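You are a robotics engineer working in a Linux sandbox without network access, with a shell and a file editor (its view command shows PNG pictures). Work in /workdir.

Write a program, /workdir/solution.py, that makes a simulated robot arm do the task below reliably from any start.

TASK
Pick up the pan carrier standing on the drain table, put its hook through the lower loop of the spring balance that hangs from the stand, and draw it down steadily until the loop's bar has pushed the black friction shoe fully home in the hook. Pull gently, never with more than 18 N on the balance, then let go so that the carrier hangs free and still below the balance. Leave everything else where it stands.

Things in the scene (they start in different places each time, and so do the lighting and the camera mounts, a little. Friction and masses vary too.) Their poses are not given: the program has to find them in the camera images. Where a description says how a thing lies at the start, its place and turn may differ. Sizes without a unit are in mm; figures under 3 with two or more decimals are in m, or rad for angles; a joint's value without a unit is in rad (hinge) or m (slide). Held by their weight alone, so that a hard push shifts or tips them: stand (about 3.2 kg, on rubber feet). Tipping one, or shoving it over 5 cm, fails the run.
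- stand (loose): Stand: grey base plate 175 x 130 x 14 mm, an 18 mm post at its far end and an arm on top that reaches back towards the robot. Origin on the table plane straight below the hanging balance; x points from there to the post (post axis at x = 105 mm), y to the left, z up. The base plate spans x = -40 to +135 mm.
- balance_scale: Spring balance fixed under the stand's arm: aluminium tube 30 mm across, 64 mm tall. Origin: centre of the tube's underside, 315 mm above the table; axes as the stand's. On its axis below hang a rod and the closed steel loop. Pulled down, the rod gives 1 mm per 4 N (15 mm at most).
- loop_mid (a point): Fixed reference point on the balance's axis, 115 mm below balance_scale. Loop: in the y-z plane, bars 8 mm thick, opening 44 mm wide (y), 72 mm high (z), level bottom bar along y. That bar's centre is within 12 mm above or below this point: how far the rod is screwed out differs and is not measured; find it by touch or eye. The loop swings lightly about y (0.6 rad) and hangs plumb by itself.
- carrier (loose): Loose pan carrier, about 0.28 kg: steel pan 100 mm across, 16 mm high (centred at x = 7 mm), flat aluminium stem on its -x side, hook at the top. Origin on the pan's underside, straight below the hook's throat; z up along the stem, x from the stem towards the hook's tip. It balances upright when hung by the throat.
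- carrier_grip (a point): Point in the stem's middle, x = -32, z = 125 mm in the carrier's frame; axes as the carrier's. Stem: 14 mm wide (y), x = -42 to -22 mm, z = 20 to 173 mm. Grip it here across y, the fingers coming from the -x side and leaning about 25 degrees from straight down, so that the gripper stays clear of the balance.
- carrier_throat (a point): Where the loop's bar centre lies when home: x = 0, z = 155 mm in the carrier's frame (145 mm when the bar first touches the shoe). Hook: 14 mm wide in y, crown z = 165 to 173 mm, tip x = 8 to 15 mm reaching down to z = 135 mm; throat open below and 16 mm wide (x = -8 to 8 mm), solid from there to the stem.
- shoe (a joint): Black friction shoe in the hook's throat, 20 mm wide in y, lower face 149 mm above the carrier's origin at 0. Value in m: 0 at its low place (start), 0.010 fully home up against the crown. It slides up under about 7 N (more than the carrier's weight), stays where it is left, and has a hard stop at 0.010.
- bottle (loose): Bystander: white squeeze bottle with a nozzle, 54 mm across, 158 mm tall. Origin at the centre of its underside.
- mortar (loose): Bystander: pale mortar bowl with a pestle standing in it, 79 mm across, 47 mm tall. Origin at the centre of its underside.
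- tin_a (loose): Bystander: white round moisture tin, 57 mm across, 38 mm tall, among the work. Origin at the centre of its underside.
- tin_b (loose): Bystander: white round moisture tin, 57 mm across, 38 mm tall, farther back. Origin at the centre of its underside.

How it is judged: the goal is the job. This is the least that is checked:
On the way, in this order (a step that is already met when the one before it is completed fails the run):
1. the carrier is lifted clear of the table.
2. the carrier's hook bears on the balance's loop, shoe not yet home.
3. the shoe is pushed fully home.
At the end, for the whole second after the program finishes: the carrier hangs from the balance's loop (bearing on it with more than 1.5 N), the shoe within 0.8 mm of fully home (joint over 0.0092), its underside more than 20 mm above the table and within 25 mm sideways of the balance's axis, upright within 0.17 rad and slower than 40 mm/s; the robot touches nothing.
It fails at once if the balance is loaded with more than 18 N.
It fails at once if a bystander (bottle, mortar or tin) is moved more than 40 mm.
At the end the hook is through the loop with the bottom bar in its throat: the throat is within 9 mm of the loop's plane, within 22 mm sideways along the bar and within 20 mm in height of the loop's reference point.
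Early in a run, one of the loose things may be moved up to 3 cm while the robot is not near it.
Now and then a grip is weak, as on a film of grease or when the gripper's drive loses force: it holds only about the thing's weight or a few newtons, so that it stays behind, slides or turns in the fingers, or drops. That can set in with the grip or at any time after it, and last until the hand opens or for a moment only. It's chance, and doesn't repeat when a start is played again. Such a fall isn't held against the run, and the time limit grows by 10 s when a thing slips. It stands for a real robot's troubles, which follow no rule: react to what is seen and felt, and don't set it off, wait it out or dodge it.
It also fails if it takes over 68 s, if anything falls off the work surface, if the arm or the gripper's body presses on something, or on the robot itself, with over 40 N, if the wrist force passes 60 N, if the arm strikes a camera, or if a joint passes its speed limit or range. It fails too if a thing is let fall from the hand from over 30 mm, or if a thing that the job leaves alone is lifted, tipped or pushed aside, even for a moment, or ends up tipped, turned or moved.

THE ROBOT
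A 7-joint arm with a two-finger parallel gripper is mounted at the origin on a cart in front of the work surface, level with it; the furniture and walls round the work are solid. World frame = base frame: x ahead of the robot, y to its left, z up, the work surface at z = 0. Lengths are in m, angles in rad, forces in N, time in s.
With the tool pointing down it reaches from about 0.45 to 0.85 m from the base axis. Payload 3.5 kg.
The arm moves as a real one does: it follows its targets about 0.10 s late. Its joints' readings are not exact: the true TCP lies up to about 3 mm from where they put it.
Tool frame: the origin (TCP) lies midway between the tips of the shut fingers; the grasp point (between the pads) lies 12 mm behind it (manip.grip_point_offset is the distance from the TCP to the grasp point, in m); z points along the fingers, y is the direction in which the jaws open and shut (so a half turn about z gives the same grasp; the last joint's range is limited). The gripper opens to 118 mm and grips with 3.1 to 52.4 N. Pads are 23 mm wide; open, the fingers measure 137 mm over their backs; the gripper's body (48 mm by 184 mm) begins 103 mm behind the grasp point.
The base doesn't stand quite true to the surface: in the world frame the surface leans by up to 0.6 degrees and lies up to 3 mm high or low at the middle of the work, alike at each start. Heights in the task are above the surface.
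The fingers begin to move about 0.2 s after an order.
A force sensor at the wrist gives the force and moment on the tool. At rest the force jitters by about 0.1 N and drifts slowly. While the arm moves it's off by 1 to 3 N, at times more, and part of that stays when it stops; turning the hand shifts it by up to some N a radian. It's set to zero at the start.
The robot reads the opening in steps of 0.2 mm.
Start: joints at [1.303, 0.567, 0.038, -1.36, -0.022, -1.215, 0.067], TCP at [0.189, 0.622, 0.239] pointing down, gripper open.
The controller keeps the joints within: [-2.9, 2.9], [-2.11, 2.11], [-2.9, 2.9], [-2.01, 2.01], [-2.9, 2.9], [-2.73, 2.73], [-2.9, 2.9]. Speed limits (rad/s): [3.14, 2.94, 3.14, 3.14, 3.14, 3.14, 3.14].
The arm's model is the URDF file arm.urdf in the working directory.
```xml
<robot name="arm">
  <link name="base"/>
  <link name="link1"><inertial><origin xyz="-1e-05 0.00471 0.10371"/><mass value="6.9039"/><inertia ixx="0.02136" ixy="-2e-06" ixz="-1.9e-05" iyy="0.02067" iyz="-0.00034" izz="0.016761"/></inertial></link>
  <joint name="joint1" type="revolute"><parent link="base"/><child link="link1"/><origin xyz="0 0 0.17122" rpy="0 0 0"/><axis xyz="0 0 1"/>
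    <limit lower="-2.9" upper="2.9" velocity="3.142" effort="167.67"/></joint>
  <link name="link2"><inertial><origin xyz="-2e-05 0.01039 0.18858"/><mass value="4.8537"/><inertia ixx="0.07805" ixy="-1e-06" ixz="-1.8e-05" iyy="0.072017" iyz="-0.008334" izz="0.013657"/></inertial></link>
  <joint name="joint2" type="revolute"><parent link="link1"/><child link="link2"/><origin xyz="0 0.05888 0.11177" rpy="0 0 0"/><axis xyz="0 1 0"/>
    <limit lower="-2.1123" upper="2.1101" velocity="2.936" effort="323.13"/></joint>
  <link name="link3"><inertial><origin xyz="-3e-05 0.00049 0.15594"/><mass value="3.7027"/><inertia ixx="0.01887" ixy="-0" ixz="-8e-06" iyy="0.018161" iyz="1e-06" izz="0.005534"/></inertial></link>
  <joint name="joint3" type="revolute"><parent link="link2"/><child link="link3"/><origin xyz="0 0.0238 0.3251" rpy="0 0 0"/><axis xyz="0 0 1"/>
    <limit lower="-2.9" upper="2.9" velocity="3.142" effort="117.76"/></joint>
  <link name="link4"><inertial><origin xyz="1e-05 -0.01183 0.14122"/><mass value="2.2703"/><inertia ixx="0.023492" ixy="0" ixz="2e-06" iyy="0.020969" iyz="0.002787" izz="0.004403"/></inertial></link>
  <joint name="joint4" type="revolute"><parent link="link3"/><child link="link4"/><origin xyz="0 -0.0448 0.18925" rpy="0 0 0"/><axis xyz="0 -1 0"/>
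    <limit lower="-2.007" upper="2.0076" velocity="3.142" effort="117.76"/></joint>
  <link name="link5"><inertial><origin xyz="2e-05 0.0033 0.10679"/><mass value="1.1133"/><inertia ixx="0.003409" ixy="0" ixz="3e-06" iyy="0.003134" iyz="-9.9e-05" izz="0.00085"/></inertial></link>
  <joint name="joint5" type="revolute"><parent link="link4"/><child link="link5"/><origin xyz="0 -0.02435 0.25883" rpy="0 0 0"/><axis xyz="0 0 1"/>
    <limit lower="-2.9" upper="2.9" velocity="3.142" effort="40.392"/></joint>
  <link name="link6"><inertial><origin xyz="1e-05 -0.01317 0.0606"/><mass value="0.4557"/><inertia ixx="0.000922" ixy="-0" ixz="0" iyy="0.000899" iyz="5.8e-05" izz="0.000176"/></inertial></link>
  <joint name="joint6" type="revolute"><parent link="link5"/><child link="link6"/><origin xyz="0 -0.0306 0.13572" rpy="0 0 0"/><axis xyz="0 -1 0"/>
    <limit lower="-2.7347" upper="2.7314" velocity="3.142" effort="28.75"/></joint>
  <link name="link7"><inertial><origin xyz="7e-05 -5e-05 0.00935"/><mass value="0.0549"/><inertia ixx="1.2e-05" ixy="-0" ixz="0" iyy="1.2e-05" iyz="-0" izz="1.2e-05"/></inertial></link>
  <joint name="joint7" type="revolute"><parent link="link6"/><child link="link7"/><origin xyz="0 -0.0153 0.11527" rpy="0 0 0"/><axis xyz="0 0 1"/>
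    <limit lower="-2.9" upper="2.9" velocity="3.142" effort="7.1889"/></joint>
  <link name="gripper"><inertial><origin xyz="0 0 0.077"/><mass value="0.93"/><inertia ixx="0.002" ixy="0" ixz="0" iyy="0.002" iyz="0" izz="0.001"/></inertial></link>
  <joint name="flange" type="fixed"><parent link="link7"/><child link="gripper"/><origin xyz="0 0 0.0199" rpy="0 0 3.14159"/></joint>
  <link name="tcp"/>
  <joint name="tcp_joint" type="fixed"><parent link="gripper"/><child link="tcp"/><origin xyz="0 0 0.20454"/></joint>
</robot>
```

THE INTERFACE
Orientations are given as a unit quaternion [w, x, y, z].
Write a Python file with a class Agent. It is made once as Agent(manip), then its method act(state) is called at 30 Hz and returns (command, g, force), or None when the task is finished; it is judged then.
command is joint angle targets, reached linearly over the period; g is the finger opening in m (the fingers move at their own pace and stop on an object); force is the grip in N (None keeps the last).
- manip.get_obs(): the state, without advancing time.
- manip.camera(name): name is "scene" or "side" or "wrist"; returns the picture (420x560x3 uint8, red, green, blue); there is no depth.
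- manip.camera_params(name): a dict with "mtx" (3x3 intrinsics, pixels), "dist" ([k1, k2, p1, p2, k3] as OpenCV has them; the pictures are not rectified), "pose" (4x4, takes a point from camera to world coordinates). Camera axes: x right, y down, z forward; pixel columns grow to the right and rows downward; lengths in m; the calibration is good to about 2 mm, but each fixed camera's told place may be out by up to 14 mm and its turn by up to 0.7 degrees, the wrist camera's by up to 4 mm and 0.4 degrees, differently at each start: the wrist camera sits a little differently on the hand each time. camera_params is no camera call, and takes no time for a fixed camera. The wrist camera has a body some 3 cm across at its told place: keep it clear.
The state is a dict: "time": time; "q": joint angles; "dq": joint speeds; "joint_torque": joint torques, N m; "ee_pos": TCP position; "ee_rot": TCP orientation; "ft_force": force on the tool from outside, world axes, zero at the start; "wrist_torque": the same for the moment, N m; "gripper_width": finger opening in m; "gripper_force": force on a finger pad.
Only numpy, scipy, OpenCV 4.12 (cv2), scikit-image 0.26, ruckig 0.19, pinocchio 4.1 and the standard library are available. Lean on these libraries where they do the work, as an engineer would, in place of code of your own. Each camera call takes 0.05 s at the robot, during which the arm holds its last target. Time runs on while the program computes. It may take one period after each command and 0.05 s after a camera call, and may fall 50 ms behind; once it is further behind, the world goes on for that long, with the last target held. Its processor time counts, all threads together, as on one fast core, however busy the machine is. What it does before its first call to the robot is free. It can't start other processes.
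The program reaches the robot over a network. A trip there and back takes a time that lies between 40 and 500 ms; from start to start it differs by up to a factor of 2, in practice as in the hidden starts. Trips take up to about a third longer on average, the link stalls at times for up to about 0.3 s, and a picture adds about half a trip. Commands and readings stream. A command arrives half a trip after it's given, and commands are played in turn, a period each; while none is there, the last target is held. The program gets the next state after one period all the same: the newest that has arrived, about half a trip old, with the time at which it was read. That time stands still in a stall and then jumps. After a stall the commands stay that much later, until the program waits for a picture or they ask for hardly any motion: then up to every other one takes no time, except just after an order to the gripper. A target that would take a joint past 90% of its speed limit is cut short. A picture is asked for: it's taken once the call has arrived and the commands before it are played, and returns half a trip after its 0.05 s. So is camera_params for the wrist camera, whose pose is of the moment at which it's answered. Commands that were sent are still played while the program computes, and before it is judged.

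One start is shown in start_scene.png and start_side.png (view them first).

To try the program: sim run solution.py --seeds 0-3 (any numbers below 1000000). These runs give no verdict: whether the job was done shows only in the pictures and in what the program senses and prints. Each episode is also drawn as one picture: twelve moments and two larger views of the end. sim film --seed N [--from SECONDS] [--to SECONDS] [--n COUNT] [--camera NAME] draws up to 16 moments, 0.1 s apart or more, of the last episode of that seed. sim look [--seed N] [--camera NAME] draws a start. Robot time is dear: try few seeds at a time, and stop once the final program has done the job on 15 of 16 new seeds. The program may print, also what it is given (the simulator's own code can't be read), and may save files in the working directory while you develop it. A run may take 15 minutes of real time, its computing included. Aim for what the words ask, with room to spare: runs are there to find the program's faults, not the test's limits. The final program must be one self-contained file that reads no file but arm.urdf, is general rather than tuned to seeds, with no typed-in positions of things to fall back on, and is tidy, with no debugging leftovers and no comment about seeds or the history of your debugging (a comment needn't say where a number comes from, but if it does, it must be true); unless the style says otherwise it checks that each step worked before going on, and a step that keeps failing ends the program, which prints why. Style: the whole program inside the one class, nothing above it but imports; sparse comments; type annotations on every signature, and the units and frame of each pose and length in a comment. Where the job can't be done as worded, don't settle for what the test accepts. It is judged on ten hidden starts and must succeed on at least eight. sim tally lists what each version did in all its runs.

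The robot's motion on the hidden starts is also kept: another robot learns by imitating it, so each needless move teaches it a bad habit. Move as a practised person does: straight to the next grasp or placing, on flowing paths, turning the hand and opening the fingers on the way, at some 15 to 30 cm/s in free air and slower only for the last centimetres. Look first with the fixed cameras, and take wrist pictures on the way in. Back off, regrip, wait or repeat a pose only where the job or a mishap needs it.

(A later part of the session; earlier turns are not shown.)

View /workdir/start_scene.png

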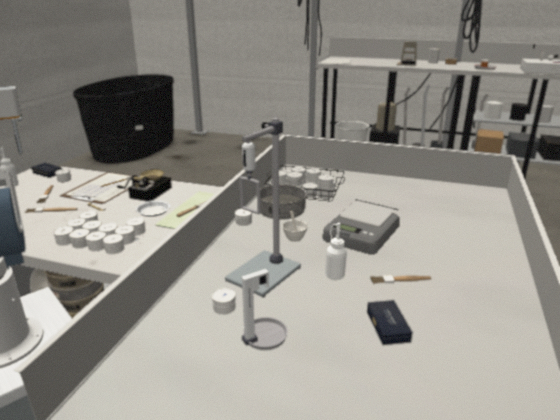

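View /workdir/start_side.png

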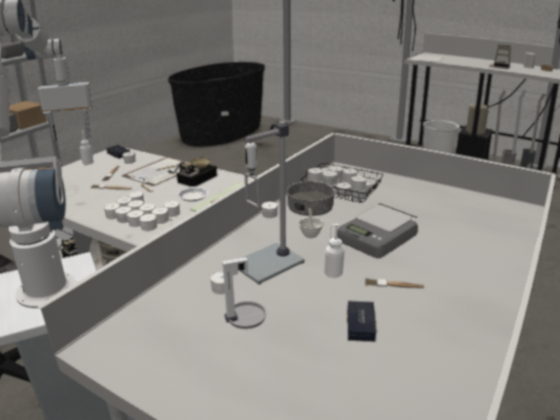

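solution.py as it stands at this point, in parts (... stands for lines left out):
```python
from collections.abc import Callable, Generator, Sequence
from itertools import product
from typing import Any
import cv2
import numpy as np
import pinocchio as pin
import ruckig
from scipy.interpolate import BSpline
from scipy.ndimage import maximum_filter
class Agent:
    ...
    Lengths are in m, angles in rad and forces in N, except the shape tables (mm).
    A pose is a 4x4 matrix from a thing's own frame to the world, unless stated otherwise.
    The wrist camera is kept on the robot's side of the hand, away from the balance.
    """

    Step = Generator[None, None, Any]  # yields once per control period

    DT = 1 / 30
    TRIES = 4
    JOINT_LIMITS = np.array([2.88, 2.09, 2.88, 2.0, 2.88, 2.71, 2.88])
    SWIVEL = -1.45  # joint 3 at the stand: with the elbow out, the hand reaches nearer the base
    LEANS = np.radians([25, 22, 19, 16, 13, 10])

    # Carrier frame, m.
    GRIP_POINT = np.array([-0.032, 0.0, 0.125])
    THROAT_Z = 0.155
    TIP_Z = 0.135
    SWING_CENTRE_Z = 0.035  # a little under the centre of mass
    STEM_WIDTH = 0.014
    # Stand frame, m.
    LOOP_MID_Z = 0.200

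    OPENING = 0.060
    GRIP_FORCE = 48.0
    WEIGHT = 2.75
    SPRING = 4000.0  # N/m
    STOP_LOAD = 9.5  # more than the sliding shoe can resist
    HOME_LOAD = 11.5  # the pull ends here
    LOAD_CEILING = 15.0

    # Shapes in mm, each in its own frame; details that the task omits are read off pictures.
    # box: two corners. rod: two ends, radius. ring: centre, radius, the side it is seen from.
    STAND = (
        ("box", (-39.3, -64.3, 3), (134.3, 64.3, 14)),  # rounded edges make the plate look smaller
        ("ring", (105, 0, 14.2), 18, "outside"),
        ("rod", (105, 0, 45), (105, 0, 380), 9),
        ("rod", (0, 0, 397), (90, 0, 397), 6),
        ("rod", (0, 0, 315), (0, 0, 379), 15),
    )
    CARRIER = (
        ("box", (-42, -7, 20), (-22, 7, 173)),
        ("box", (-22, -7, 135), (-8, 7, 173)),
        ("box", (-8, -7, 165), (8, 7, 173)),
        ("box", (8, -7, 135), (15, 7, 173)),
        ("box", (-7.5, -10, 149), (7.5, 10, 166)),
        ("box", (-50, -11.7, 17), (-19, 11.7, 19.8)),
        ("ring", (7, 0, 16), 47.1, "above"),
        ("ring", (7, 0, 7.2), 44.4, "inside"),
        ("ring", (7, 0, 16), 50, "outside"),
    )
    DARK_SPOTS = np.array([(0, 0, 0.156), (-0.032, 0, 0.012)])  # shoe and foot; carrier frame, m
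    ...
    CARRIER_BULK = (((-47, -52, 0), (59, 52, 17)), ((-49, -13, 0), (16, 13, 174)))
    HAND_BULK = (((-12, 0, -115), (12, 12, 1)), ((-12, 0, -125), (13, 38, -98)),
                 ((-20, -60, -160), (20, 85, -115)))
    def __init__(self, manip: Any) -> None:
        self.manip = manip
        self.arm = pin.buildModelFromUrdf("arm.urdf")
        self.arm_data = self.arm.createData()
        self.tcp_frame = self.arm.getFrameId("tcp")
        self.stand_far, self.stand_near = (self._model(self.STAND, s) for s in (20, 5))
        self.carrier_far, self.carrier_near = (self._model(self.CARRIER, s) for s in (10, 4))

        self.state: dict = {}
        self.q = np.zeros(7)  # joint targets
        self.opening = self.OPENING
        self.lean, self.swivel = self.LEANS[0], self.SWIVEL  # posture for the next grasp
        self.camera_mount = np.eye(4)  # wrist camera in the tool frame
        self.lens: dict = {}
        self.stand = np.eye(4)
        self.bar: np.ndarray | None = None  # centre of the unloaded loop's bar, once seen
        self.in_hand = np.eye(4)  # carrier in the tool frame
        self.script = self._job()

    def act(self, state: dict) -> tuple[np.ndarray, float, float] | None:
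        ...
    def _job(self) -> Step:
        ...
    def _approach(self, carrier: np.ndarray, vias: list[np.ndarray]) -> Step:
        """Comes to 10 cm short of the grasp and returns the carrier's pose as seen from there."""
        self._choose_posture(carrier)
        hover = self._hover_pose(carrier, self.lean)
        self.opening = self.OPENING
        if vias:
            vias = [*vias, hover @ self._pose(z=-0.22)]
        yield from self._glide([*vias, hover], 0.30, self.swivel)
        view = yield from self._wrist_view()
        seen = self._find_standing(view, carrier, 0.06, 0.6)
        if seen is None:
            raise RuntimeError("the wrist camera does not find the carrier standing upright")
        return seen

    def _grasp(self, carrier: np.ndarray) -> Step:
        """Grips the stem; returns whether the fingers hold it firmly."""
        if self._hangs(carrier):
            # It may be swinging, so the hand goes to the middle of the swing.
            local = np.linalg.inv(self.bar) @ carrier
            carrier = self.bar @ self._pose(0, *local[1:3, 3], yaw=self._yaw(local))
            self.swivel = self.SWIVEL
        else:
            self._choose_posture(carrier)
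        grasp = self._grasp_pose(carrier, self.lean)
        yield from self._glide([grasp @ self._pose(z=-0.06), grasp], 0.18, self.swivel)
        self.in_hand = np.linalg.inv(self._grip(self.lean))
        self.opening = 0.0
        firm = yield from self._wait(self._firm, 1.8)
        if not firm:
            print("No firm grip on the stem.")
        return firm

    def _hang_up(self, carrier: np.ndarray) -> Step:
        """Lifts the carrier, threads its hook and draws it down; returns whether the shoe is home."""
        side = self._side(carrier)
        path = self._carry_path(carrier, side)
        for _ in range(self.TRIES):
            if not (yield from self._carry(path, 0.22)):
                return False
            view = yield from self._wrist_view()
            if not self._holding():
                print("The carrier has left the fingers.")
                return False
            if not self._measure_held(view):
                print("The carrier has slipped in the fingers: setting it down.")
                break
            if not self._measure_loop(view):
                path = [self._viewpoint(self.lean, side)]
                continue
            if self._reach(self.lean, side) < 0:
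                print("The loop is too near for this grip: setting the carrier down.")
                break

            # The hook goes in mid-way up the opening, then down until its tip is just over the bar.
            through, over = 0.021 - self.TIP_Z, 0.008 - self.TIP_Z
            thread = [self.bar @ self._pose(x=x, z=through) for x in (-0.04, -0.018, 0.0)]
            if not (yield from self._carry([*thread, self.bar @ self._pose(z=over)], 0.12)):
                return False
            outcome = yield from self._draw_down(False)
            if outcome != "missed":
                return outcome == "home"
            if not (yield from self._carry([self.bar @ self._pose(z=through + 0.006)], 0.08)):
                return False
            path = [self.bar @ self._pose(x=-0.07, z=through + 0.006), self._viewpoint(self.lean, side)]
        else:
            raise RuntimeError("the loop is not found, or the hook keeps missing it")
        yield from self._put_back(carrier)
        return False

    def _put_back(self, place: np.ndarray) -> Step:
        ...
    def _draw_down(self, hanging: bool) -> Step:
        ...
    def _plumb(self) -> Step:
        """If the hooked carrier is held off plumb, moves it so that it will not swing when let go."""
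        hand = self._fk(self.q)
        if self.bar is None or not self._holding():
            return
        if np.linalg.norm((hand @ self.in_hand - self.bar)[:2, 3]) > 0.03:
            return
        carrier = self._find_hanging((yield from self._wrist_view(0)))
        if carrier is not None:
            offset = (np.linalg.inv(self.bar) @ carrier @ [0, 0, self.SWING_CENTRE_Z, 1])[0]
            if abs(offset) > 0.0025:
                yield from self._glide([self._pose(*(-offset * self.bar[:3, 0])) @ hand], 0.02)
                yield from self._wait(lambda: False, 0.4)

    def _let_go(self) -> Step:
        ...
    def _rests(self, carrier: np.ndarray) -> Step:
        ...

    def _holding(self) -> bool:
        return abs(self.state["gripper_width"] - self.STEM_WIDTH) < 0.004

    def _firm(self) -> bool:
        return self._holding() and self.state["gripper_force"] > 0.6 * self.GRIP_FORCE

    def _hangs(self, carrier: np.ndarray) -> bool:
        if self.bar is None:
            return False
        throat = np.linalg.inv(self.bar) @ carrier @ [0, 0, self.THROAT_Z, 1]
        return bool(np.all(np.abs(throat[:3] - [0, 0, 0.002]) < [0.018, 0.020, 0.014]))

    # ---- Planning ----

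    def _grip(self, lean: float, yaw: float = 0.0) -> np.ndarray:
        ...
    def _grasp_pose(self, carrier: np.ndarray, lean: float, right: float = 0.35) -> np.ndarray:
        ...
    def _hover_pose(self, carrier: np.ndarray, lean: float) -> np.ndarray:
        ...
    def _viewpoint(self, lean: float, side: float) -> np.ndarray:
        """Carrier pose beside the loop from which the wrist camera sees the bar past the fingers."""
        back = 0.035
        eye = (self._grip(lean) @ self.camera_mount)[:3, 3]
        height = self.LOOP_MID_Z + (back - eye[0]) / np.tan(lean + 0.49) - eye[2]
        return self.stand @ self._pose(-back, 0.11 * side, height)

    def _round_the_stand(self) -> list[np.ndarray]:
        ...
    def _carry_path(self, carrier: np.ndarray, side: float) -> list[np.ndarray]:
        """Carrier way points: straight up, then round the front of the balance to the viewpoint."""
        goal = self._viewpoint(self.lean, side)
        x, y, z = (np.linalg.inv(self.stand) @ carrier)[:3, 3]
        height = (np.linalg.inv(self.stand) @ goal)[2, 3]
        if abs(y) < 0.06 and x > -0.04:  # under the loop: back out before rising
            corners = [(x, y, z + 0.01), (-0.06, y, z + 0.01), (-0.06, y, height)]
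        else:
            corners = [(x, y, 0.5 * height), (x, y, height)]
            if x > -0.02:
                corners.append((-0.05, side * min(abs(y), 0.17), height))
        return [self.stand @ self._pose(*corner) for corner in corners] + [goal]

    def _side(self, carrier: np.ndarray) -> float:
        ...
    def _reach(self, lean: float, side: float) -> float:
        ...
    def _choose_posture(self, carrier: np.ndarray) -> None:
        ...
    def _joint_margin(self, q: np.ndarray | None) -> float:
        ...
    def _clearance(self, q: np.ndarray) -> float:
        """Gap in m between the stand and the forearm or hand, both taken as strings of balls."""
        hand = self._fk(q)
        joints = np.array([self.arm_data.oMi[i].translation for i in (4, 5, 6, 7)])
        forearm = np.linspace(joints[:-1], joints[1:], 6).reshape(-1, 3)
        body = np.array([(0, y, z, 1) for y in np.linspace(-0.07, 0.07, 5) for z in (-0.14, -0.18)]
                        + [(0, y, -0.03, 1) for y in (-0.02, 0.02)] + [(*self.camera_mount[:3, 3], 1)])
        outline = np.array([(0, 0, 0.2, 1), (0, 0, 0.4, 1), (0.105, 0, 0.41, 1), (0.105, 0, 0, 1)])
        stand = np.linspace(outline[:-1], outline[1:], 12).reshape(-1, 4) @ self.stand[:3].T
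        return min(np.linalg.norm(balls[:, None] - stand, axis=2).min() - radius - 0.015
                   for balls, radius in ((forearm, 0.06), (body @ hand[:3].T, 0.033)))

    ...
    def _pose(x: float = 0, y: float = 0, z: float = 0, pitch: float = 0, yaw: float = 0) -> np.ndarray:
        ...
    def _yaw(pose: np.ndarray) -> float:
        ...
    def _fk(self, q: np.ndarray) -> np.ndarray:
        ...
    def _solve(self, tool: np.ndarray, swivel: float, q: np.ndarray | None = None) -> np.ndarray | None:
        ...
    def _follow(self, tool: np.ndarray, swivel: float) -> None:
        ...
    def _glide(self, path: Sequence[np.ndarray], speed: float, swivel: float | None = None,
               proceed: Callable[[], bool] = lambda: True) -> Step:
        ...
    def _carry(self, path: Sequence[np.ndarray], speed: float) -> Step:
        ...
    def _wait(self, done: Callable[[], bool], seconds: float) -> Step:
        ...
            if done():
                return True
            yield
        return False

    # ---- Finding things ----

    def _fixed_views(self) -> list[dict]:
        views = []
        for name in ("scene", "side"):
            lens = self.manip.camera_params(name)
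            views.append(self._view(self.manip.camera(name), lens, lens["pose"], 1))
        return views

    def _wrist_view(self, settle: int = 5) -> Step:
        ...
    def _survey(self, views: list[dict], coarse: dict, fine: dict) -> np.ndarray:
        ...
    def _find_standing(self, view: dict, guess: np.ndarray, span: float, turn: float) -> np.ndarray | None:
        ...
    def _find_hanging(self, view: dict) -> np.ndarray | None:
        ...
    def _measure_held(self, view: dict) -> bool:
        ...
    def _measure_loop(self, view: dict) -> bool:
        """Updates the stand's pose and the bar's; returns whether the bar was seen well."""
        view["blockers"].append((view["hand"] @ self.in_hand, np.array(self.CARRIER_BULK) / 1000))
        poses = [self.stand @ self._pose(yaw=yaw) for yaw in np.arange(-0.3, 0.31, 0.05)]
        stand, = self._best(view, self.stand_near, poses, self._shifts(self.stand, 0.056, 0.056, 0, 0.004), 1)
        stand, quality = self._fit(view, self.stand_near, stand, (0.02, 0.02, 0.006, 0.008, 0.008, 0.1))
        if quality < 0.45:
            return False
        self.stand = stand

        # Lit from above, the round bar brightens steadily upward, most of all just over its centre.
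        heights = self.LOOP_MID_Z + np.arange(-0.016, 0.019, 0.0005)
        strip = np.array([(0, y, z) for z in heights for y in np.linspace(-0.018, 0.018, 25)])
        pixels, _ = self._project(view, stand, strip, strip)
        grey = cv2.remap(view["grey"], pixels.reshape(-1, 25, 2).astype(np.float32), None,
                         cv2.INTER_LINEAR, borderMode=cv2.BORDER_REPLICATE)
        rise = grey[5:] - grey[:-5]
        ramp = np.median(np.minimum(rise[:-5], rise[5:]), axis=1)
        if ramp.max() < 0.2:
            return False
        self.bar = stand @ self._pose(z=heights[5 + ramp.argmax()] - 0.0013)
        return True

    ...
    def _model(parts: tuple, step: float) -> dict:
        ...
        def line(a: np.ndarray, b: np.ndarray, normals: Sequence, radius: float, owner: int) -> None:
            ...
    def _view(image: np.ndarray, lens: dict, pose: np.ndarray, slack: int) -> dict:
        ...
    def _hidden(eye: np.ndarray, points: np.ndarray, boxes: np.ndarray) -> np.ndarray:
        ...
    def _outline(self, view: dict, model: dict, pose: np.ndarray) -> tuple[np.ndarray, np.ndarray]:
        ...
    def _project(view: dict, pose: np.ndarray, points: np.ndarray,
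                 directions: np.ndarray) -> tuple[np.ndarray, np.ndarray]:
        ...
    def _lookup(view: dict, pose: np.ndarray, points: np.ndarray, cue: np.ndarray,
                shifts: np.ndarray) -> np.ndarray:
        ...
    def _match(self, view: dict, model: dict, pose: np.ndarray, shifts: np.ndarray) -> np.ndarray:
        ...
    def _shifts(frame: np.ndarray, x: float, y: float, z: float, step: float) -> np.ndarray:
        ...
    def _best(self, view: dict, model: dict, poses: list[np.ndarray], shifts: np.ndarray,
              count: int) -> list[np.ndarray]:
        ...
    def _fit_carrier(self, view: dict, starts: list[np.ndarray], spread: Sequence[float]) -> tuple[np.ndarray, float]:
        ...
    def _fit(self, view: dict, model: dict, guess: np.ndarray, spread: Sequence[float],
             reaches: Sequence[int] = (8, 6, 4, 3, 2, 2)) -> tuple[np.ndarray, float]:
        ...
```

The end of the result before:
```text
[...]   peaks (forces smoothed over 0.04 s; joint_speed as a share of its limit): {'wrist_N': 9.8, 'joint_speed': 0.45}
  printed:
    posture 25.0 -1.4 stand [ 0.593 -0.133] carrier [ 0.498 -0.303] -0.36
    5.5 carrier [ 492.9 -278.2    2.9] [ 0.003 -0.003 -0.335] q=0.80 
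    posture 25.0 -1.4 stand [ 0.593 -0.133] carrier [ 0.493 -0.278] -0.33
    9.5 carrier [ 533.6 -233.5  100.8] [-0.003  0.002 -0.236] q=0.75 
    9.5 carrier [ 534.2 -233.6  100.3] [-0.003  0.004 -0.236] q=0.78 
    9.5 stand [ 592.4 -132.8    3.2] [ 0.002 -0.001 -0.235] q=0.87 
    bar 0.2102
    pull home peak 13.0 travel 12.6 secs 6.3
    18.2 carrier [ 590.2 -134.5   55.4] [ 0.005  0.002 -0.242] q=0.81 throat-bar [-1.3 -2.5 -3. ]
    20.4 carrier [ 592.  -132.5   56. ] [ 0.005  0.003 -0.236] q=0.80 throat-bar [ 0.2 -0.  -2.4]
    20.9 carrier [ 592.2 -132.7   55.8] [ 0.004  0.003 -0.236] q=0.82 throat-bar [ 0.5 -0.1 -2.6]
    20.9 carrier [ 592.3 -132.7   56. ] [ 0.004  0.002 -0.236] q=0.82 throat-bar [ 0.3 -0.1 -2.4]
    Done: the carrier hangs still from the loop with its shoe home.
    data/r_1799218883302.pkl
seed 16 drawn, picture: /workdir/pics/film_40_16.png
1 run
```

```bash
cd /workdir; cat > dev/v4.py <<'E'
import pickle,glob,numpy as np
for f in sorted(glob.glob('data/old/r_*')+glob.glob('data/r_*')):
    D=pickle.load(open(f,'rb'))
    for i0,i1,b,H in D.get('pulls',[])[1:]:
        L=D['log']
        if L[i0-20][0]['gripper_width']<.02: continue
        print(f); print(' '.join('%.1f/%.0f/%.1f'%(l[0]['ft_force'][2],l[0]['gripper_width']*1e3,(l[0]['ee_pos'][2]-L[i0][0]['ee_pos'][2])*1e3) for l in L[i0-18:i1+30:3]))
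E
python dev/v4.py
```

```text
data/old/r_1799218205013.pkl
0.1/60/2.9 -0.4/60/0.1 -0.2/60/-0.2 -0.1/60/-0.3 -0.2/54/-0.4 -0.1/33/-0.4 -0.3/14/0.0 -0.5/14/-0.2 -0.1/14/-0.2 0.3/14/-0.3 2.0/14/-0.7 4.8/14/-1.6 7.0/14/-2.3 7.0/14/-2.3 7.0/14/-2.3 7.3/14/-2.4 7.4/14/-2.4 7.2/14/-2.4 7.2/14/-2.4 7.3/14/-2.4 7.3/14/-2.4 7.2/14/-2.4 7.3/14/-2.4 7.3/14/-2.4 7.3/14/-2.4 7.3/14/-2.4 7.3/14/-2.4 7.3/14/-2.4 7.3/14/-2.4 7.4/14/-2.4 7.3/14/-2.4 7.3/14/-2.4 7.3/14/-2.4 7.4/14/-2.4 7.4/14/-2.4 7.4/14/-2.4 7.4/14/-2.4 7.2/14/-2.4 5.9/14/-2.0 4.3/14/-1.5 2.0/14/-0.9 -1.2/14/0.0 -2.9/14/0.7 -3.0/14/2.5 0.4/20/3.3 0.3/41/3.7 0.2/57/3.8 0.0/60/3.8 0.1/60/3.8
data/old/r_1799218576070.pkl
-0.3/60/1.0 -0.2/60/-0.0 0.2/60/-0.0 -0.0/60/-0.0 0.0/51/0.0 0.0/27/-0.0 0.2/14/0.0 0.2/14/-0.0 0.1/14/0.0 0.3/14/-0.1 2.1/14/-0.6 4.2/14/-1.2 7.1/14/-2.2 8.4/14/-2.7 8.9/14/-2.8 9.2/14/-2.9 9.5/14/-3.0 9.5/14/-3.0 9.5/14/-3.0 9.4/14/-3.0 9.7/14/-3.0 9.2/14/-3.0 8.0/14/-2.5 6.4/14/-2.0 5.1/14/-1.6 3.1/14/-1.1 -0.1/14/-0.0 0.1/14/1.0 0.0/30/1.9 0.1/52/2.5 0.2/59/2.8 0.1/60/2.8 -0.3/60/3.1 -0.3/60/5.1
data/r_1799218806414.pkl
-0.1/60/7.0 0.2/60/1.3 0.0/60/0.2 -0.1/60/0.2 0.1/55/0.2 -0.0/35/0.2 -1.6/14/0.0 1.3/14/-0.1 1.1/14/-0.2 1.6/14/-0.3 2.1/14/-0.3 2.3/14/-0.4 5.2/14/-1.3 6.5/14/-1.8 6.9/14/-1.9 7.1/14/-1.9 7.2/14/-1.9 7.1/14/-1.9 7.2/14/-1.9 7.1/14/-1.9 7.2/14/-1.9 7.1/14/-1.9 7.2/14/-1.9 7.1/14/-2.0 7.1/14/-1.9 7.1/14/-1.9 7.2/14/-2.0 7.2/14/-1.9 7.1/14/-1.9 7.1/14/-1.9 7.1/14/-1.9 7.1/14/-1.9 7.1/14/-1.9 7.1/14/-2.0 7.1/14/-1.9 7.1/14/-1.9 7.2/14/-2.0 7.1/14/-1.9 7.0/14/-1.9 7.2/14/-2.0 7.0/14/-2.0 5.7/14/-1.5 -3.4/14/2.2 -3.0/14/2.6 -3.1/14/2.8 -2.8/14/3.1 -2.8/14/4.0 -3.4/14/4.9 -2.8/14/5.2 -3.1/14/4.5 -3.2/14/3.6 -2.8/14/3.4
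```

```bash
cd /workdir; python - <<'E'
s=open('solution.py').read()
def rep(a,b):
    global s
    assert a in s,a; s=s.replace(a,b)
rep("                yield from self._wait(lambda: False, 0.4)\n","")
rep("self._find_standing(view, carrier, 0.06, 0.6)","self._find_standing(view, carrier, 0.068, 0.6)")
rep("grasp @ self._pose(z=-0.06), grasp","grasp @ self._pose(z=-0.07), grasp")
rep("    LEANS = np.radians([25, 22, 19, 16, 13, 10])\n","    LEANS = np.radians([25, 22, 19, 16, 13, 10])  # of the fingers from straight down, best first\n")
rep("    OPENING = 0.060\n","    OPENING = 0.060  # m; the forces and loads below are in N\n")
rep("    LOAD_CEILING = 15.0\n","    LOAD_CEILING = 15.0  # what the targets already sent could cause at most\n")
rep("    DT = 1 / 30\n","    DT = 1 / 30  # s\n")
rep("2.71, 2.88])","2.71, 2.88])  # rad, either way")
rep("        self.stand = np.eye(4)\n","        self.stand = np.eye(4)  # world frame, m\n")
rep("# centre of the unloaded loop's bar, once seen","# centre of the unloaded bar, stand's axes; world frame, m")
rep("# wrist camera in the tool frame","# wrist camera in the tool frame, m")
rep("# carrier in the tool frame","# carrier in the tool frame, m")
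rep("  # joint targets","  # joint targets, rad")
rep('''    def _hangs(self, carrier: np.ndarray) -> bool:
''','''    def _hangs(self, carrier: np.ndarray) -> bool:
        """Whether a carrier at this world pose has its throat at the loop's bar."""
''')
rep('''    def _fixed_views(self) -> list[dict]:''','''    def _fixed_views(self) -> list[dict]:''')
rep("        corners = [(x, y, z + 0.01)","        corners = [(x, y, z + 0.01)")
rep("        x, y, z = (np.linalg.inv(self.stand) @ carrier)[:3, 3]\n","        x, y, z = (np.linalg.inv(self.stand) @ carrier)[:3, 3]  # stand frame, m, as are the corners\n")
rep("        back = 0.035\n","        back = 0.035  # m in front of the loop; `eye` is in the carrier's frame\n")
rep("        body = np.array([(0, y, z, 1)","        # The hand's balls are in the tool frame, the outline in the stand's; m.\n        body = np.array([(0, y, z, 1)")
rep("        heights = self.LOOP_MID_Z + np.arange(-0.016, 0.019, 0.0005)\n","        heights = self.LOOP_MID_Z + np.arange(-0.016, 0.019, 0.0005)  # stand frame, m\n")
rep("            through, over = 0.021 - self.TIP_Z, 0.008 - self.TIP_Z\n","            through, over = 0.021 - self.TIP_Z, 0.008 - self.TIP_Z  # carrier origin, bar's frame, m\n")
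open('solution.py','w').write(s)
E
awk 'length>120{print FILENAME": "FNR}' solution.py; sed -n 1,300p solution.py; wc -l solution.py
```

```text
from collections.abc import Callable, Generator, Sequence
from itertools import product
from typing import Any

import cv2
import numpy as np
import pinocchio as pin
import ruckig
from scipy.interpolate import BSpline
from scipy.ndimage import maximum_filter


class Agent:
    """Hangs the pan carrier on the spring balance and draws its shoe home.

    Lengths are in m, angles in rad and forces in N, except the shape tables (mm).
    A pose is a 4x4 matrix from a thing's own frame to the world, unless stated otherwise.
    The wrist camera is kept on the robot's side of the hand, away from the balance.
    """

    Step = Generator[None, None, Any]  # yields once per control period

    DT = 1 / 30  # s
    TRIES = 4
    JOINT_LIMITS = np.array([2.88, 2.09, 2.88, 2.0, 2.88, 2.71, 2.88])  # rad, either way
    SWIVEL = -1.45  # joint 3 at the stand: with the elbow out, the hand reaches nearer the base
    LEANS = np.radians([25, 22, 19, 16, 13, 10])  # of the fingers from straight down, best first

    # Carrier frame, m.
    GRIP_POINT = np.array([-0.032, 0.0, 0.125])
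    THROAT_Z = 0.155
    TIP_Z = 0.135
    SWING_CENTRE_Z = 0.035  # a little under the centre of mass
    STEM_WIDTH = 0.014
    # Stand frame, m.
    LOOP_MID_Z = 0.200

    OPENING = 0.060  # m; the forces and loads below are in N
    GRIP_FORCE = 48.0
    WEIGHT = 2.75
    SPRING = 4000.0  # N/m
    STOP_LOAD = 9.5  # more than the sliding shoe can resist
    HOME_LOAD = 11.5  # the pull ends here
    LOAD_CEILING = 15.0  # what the targets already sent could cause at most

    # Shapes in mm, each in its own frame; details that the task omits are read off pictures.
    # box: two corners. rod: two ends, radius. ring: centre, radius, the side it is seen from.
    STAND = (
        ("box", (-39.3, -64.3, 3), (134.3, 64.3, 14)),  # rounded edges make the plate look smaller
        ("ring", (105, 0, 14.2), 18, "outside"),
        ("rod", (105, 0, 45), (105, 0, 380), 9),
        ("rod", (0, 0, 397), (90, 0, 397), 6),
        ("rod", (0, 0, 315), (0, 0, 379), 15),
    )
    CARRIER = (
        ("box", (-42, -7, 20), (-22, 7, 173)),
        ("box", (-22, -7, 135), (-8, 7, 173)),
        ("box", (-8, -7, 165), (8, 7, 173)),
        ("box", (8, -7, 135), (15, 7, 173)),
        ("box", (-7.5, -10, 149), (7.5, 10, 166)),
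        ("box", (-50, -11.7, 17), (-19, 11.7, 19.8)),
        ("ring", (7, 0, 16), 47.1, "above"),
        ("ring", (7, 0, 7.2), 44.4, "inside"),
        ("ring", (7, 0, 16), 50, "outside"),
    )
    DARK_SPOTS = np.array([(0, 0, 0.156), (-0.032, 0, 0.012)])  # shoe and foot; carrier frame, m
    # Boxes that hide what lies behind them, mm: a held carrier (its frame), and the finger,
    # its slide and the housing on the +y side (tool frame, y counted from the pad).
    CARRIER_BULK = (((-47, -52, 0), (59, 52, 17)), ((-49, -13, 0), (16, 13, 174)))
    HAND_BULK = (((-12, 0, -115), (12, 12, 1)), ((-12, 0, -125), (13, 38, -98)),
                 ((-20, -60, -160), (20, 85, -115)))

    def __init__(self, manip: Any) -> None:
        self.manip = manip
        self.arm = pin.buildModelFromUrdf("arm.urdf")
        self.arm_data = self.arm.createData()
        self.tcp_frame = self.arm.getFrameId("tcp")
        self.stand_far, self.stand_near = (self._model(self.STAND, s) for s in (20, 5))
        self.carrier_far, self.carrier_near = (self._model(self.CARRIER, s) for s in (10, 4))

        self.state: dict = {}
        self.q = np.zeros(7)  # joint targets, rad
        self.opening = self.OPENING
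        self.lean, self.swivel = self.LEANS[0], self.SWIVEL  # posture for the next grasp
        self.camera_mount = np.eye(4)  # wrist camera in the tool frame, m
        self.lens: dict = {}
        self.stand = np.eye(4)  # world frame, m
        self.bar: np.ndarray | None = None  # centre of the unloaded bar, stand's axes; world frame, m
        self.in_hand = np.eye(4)  # carrier in the tool frame, m
        self.script = self._job()

    def act(self, state: dict) -> tuple[np.ndarray, float, float] | None:
        self.state = state
        try:
            next(self.script)
        except StopIteration:
            return None
        except RuntimeError as reason:
            print(f"Stopped: {reason}")
            return None
        return self.q, self.opening, self.GRIP_FORCE

    # ---- The job ----

    def _job(self) -> Step:
        self.q, self.opening = self.state["q"].copy(), self.state["gripper_width"]
        self.lens = self.manip.camera_params("wrist")
        self.camera_mount = np.linalg.inv(self._fk(self.q)) @ self.lens["pose"]
        views = self._fixed_views()
        self.stand = self._survey(views, self.stand_far, self.stand_near)
        carrier = self._survey(views, self.carrier_far, self.carrier_near)
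        carrier = yield from self._approach(carrier, self._round_the_stand())

        home = False
        for _ in range(self.TRIES):
            if (yield from self._grasp(carrier)):
                if not self._hangs(carrier):
                    home = yield from self._hang_up(carrier)
                elif not home:
                    home = (yield from self._draw_down(True)) == "home"
                yield from self._plumb()
            carrier = yield from self._let_go()
            if home and self._hangs(carrier) and (yield from self._rests(carrier)):
                print("Done: the carrier hangs still from the loop with its shoe home.")
                return
        raise RuntimeError(f"the carrier does not hang still with its shoe home after {self.TRIES} tries")

    def _approach(self, carrier: np.ndarray, vias: list[np.ndarray]) -> Step:
        """Comes to 10 cm short of the grasp and returns the carrier's pose as seen from there."""
        self._choose_posture(carrier)
        hover = self._hover_pose(carrier, self.lean)
        self.opening = self.OPENING
        if vias:
            vias = [*vias, hover @ self._pose(z=-0.22)]
        yield from self._glide([*vias, hover], 0.30, self.swivel)
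        view = yield from self._wrist_view()
        seen = self._find_standing(view, carrier, 0.068, 0.6)
        if seen is None:
            raise RuntimeError("the wrist camera does not find the carrier standing upright")
        return seen

    def _grasp(self, carrier: np.ndarray) -> Step:
        """Grips the stem; returns whether the fingers hold it firmly."""
        if self._hangs(carrier):
            # It may be swinging, so the hand goes to the middle of the swing.
            local = np.linalg.inv(self.bar) @ carrier
            carrier = self.bar @ self._pose(0, *local[1:3, 3], yaw=self._yaw(local))
            self.swivel = self.SWIVEL
        else:
            self._choose_posture(carrier)
        grasp = self._grasp_pose(carrier, self.lean)
        yield from self._glide([grasp @ self._pose(z=-0.07), grasp], 0.18, self.swivel)
        self.in_hand = np.linalg.inv(self._grip(self.lean))
        self.opening = 0.0
        firm = yield from self._wait(self._firm, 1.8)
        if not firm:
            print("No firm grip on the stem.")
        return firm

    def _hang_up(self, carrier: np.ndarray) -> Step:
        """Lifts the carrier, threads its hook and draws it down; returns whether the shoe is home."""
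        side = self._side(carrier)
        path = self._carry_path(carrier, side)
        for _ in range(self.TRIES):
            if not (yield from self._carry(path, 0.22)):
                return False
            view = yield from self._wrist_view()
            if not self._holding():
                print("The carrier has left the fingers.")
                return False
            if not self._measure_held(view):
                print("The carrier has slipped in the fingers: setting it down.")
                break
            if not self._measure_loop(view):
                path = [self._viewpoint(self.lean, side)]
                continue
            if self._reach(self.lean, side) < 0:
                print("The loop is too near for this grip: setting the carrier down.")
                break

            # The hook goes in mid-way up the opening, then down until its tip is just over the bar.
            through, over = 0.021 - self.TIP_Z, 0.008 - self.TIP_Z  # carrier origin, bar's frame, m
            thread = [self.bar @ self._pose(x=x, z=through) for x in (-0.04, -0.018, 0.0)]
            if not (yield from self._carry([*thread, self.bar @ self._pose(z=over)], 0.12)):
                return False
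            outcome = yield from self._draw_down(False)
            if outcome != "missed":
                return outcome == "home"
            if not (yield from self._carry([self.bar @ self._pose(z=through + 0.006)], 0.08)):
                return False
            path = [self.bar @ self._pose(x=-0.07, z=through + 0.006), self._viewpoint(self.lean, side)]
        else:
            raise RuntimeError("the loop is not found, or the hook keeps missing it")
        yield from self._put_back(carrier)
        return False

    def _put_back(self, place: np.ndarray) -> Step:
        """Lowers the carrier, however it sits in the fingers, onto the place it was taken from."""
        hand, goal = self._fk(self.q), self._grasp_pose(place, self.lean, 0.05)
        held = goal @ self.in_hand
        lowest = (held @ [0.007, 0, 0, 1])[2] - 0.05 * np.hypot(*held[2, :2])
        goal[:3, 3] += np.r_[place[:2, 3] - held[:2, 3], place[2, 3] + 0.006 - lowest]
        above = goal.copy()
        above[2, 3] = max(hand[2, 3], goal[2, 3] + 0.06)
        yield from self._glide([above, goal], 0.15, min(self.swivel, -1.2), self._holding)

    def _draw_down(self, hanging: bool) -> Step:
        """Pulls until the shoe is at its stop, then eases off.

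        `hanging` says that the loop already bears the carrier's weight. Returns "home",
        "missed" (the bar is not in the throat) or "slipped" (hooked, but the grip gave way).
        """
        start, down = self._fk(self.q), -self.bar[:3, 2]
        yield from self._wait(lambda: np.linalg.norm(self.state["ee_pos"] - start[:3, 3]) < 0.0018, 1.5)
        forces = []
        for _ in range(3):
            forces.append(self.state["ft_force"][2])
            yield
        zero = np.mean(forces) - self.WEIGHT * hanging
        # Distances are in m down from the start; at `stroke` the bar should lie in the throat.
        throat = start @ self.in_hand @ [0, 0, self.THROAT_Z, 1]
        stroke = (self.bar[:3, 3] - throat[:3]) @ down + self.HOME_LOAD / self.SPRING

        sent = sunk = moved = speed = load = idle = 0.0
        while load < self.HOME_LOAD and sunk < stroke + 0.010 and idle < 2.0 and self._holding():
            # However stale the reading, the spring cannot pass the ceiling within this room.
            # Joints that have stuck short of the stop get a little more to break away.
            ceiling = self.LOAD_CEILING + (2.0 if idle > 0.8 and load < self.STOP_LOAD else 0.0)
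            room = max(sunk + (ceiling - load) / self.SPRING - sent, 0.0)
            speed += 0.25 * (min(room / 0.12, 0.015) - speed)
            sent += min(speed * self.DT, room)
            self._follow(self._pose(*(down * sent)) @ start, self.q[2])
            yield
            forces.append(self.state["ft_force"][2])
            load = np.mean(forces[-2:]) - zero
            sunk = (self.state["ee_pos"] - start[:3, 3]) @ down
            moved, idle = (sunk, 0.0) if sunk > moved + 0.0003 else (moved, idle + self.DT)

        stopped = load >= self.HOME_LOAD or (load > self.STOP_LOAD and idle >= 2.0)
        in_throat = hanging or sunk > stroke - 0.010
        if stopped and in_throat:
            outcome = "home"
        else:
            borne = in_throat and load > 0.5 * self.WEIGHT
            outcome = "slipped" if borne or hanging or not self._holding() else "missed"
            print(f"The pull {outcome}: {load:.1f} N after {1e3 * sunk:.0f} of {1e3 * stroke:.0f} mm.")

        # Let the spring back up, so that the carrier does not jump when the fingers open.
        for depth in np.arange(sent, sent - 0.007, -0.007 * self.DT):
            if self.state["ft_force"][2] - zero < self.STOP_LOAD - 0.5:
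                break
            self._follow(self._pose(*(down * depth)) @ start, self.q[2])
            yield
        return outcome

    def _plumb(self) -> Step:
        """If the hooked carrier is held off plumb, moves it so that it will not swing when let go."""
        hand = self._fk(self.q)
        if self.bar is None or not self._holding():
            return
        if np.linalg.norm((hand @ self.in_hand - self.bar)[:2, 3]) > 0.03:
            return
        carrier = self._find_hanging((yield from self._wrist_view(0)))
        if carrier is not None:
            offset = (np.linalg.inv(self.bar) @ carrier @ [0, 0, self.SWING_CENTRE_Z, 1])[0]
            if abs(offset) > 0.0025:
                yield from self._glide([self._pose(*(-offset * self.bar[:3, 0])) @ hand], 0.02)

    def _let_go(self) -> Step:
        """Opens the hand, withdraws, and returns the carrier's pose as seen afterwards."""
        hand = self._fk(self.q)
        expected = hand @ self.in_hand
        self.opening = self.OPENING
        if not (yield from self._wait(lambda: self.state["gripper_width"] > 0.03, 2.0)):
            raise RuntimeError("the fingers do not open")
        yield from self._glide([hand @ self._pose(z=-0.08)], 0.18)
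        view = yield from self._wrist_view()
        if self.bar is not None and (seen := self._find_hanging(view)) is not None:
            return seen
        expected = self._pose(*expected[:2, 3], yaw=self._yaw(expected))
        seen = self._find_standing(view, expected, 0.11, 0.8)
        if seen is None:
            seen = self._survey(self._fixed_views(), self.carrier_far, self.carrier_near)
        elif np.linalg.norm(seen[:3, 3] - (hand @ self.in_hand)[:3, 3]) < 0.02:
            return seen
        return (yield from self._approach(seen, []))

    def _rests(self, carrier: np.ndarray) -> Step:
        """Whether two more pictures show the hanging carrier where the last one did."""
        views = [(yield from self._wrist_view(0)), (yield from self._wrist_view(0))]
        poses = [carrier, *map(self._find_hanging, views)]
        if any(pose is None for pose in poses):
            return False
        swing = np.linalg.norm(np.ptp([pose[:2, 3] for pose in poses], axis=0))
        if swing > 0.006:
            print(f"The carrier swings by {1e3 * swing:.0f} mm: steadying it.")
        return swing <= 0.006

    def _holding(self) -> bool:
        return abs(self.state["gripper_width"] - self.STEM_WIDTH) < 0.004
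781 solution.py
```

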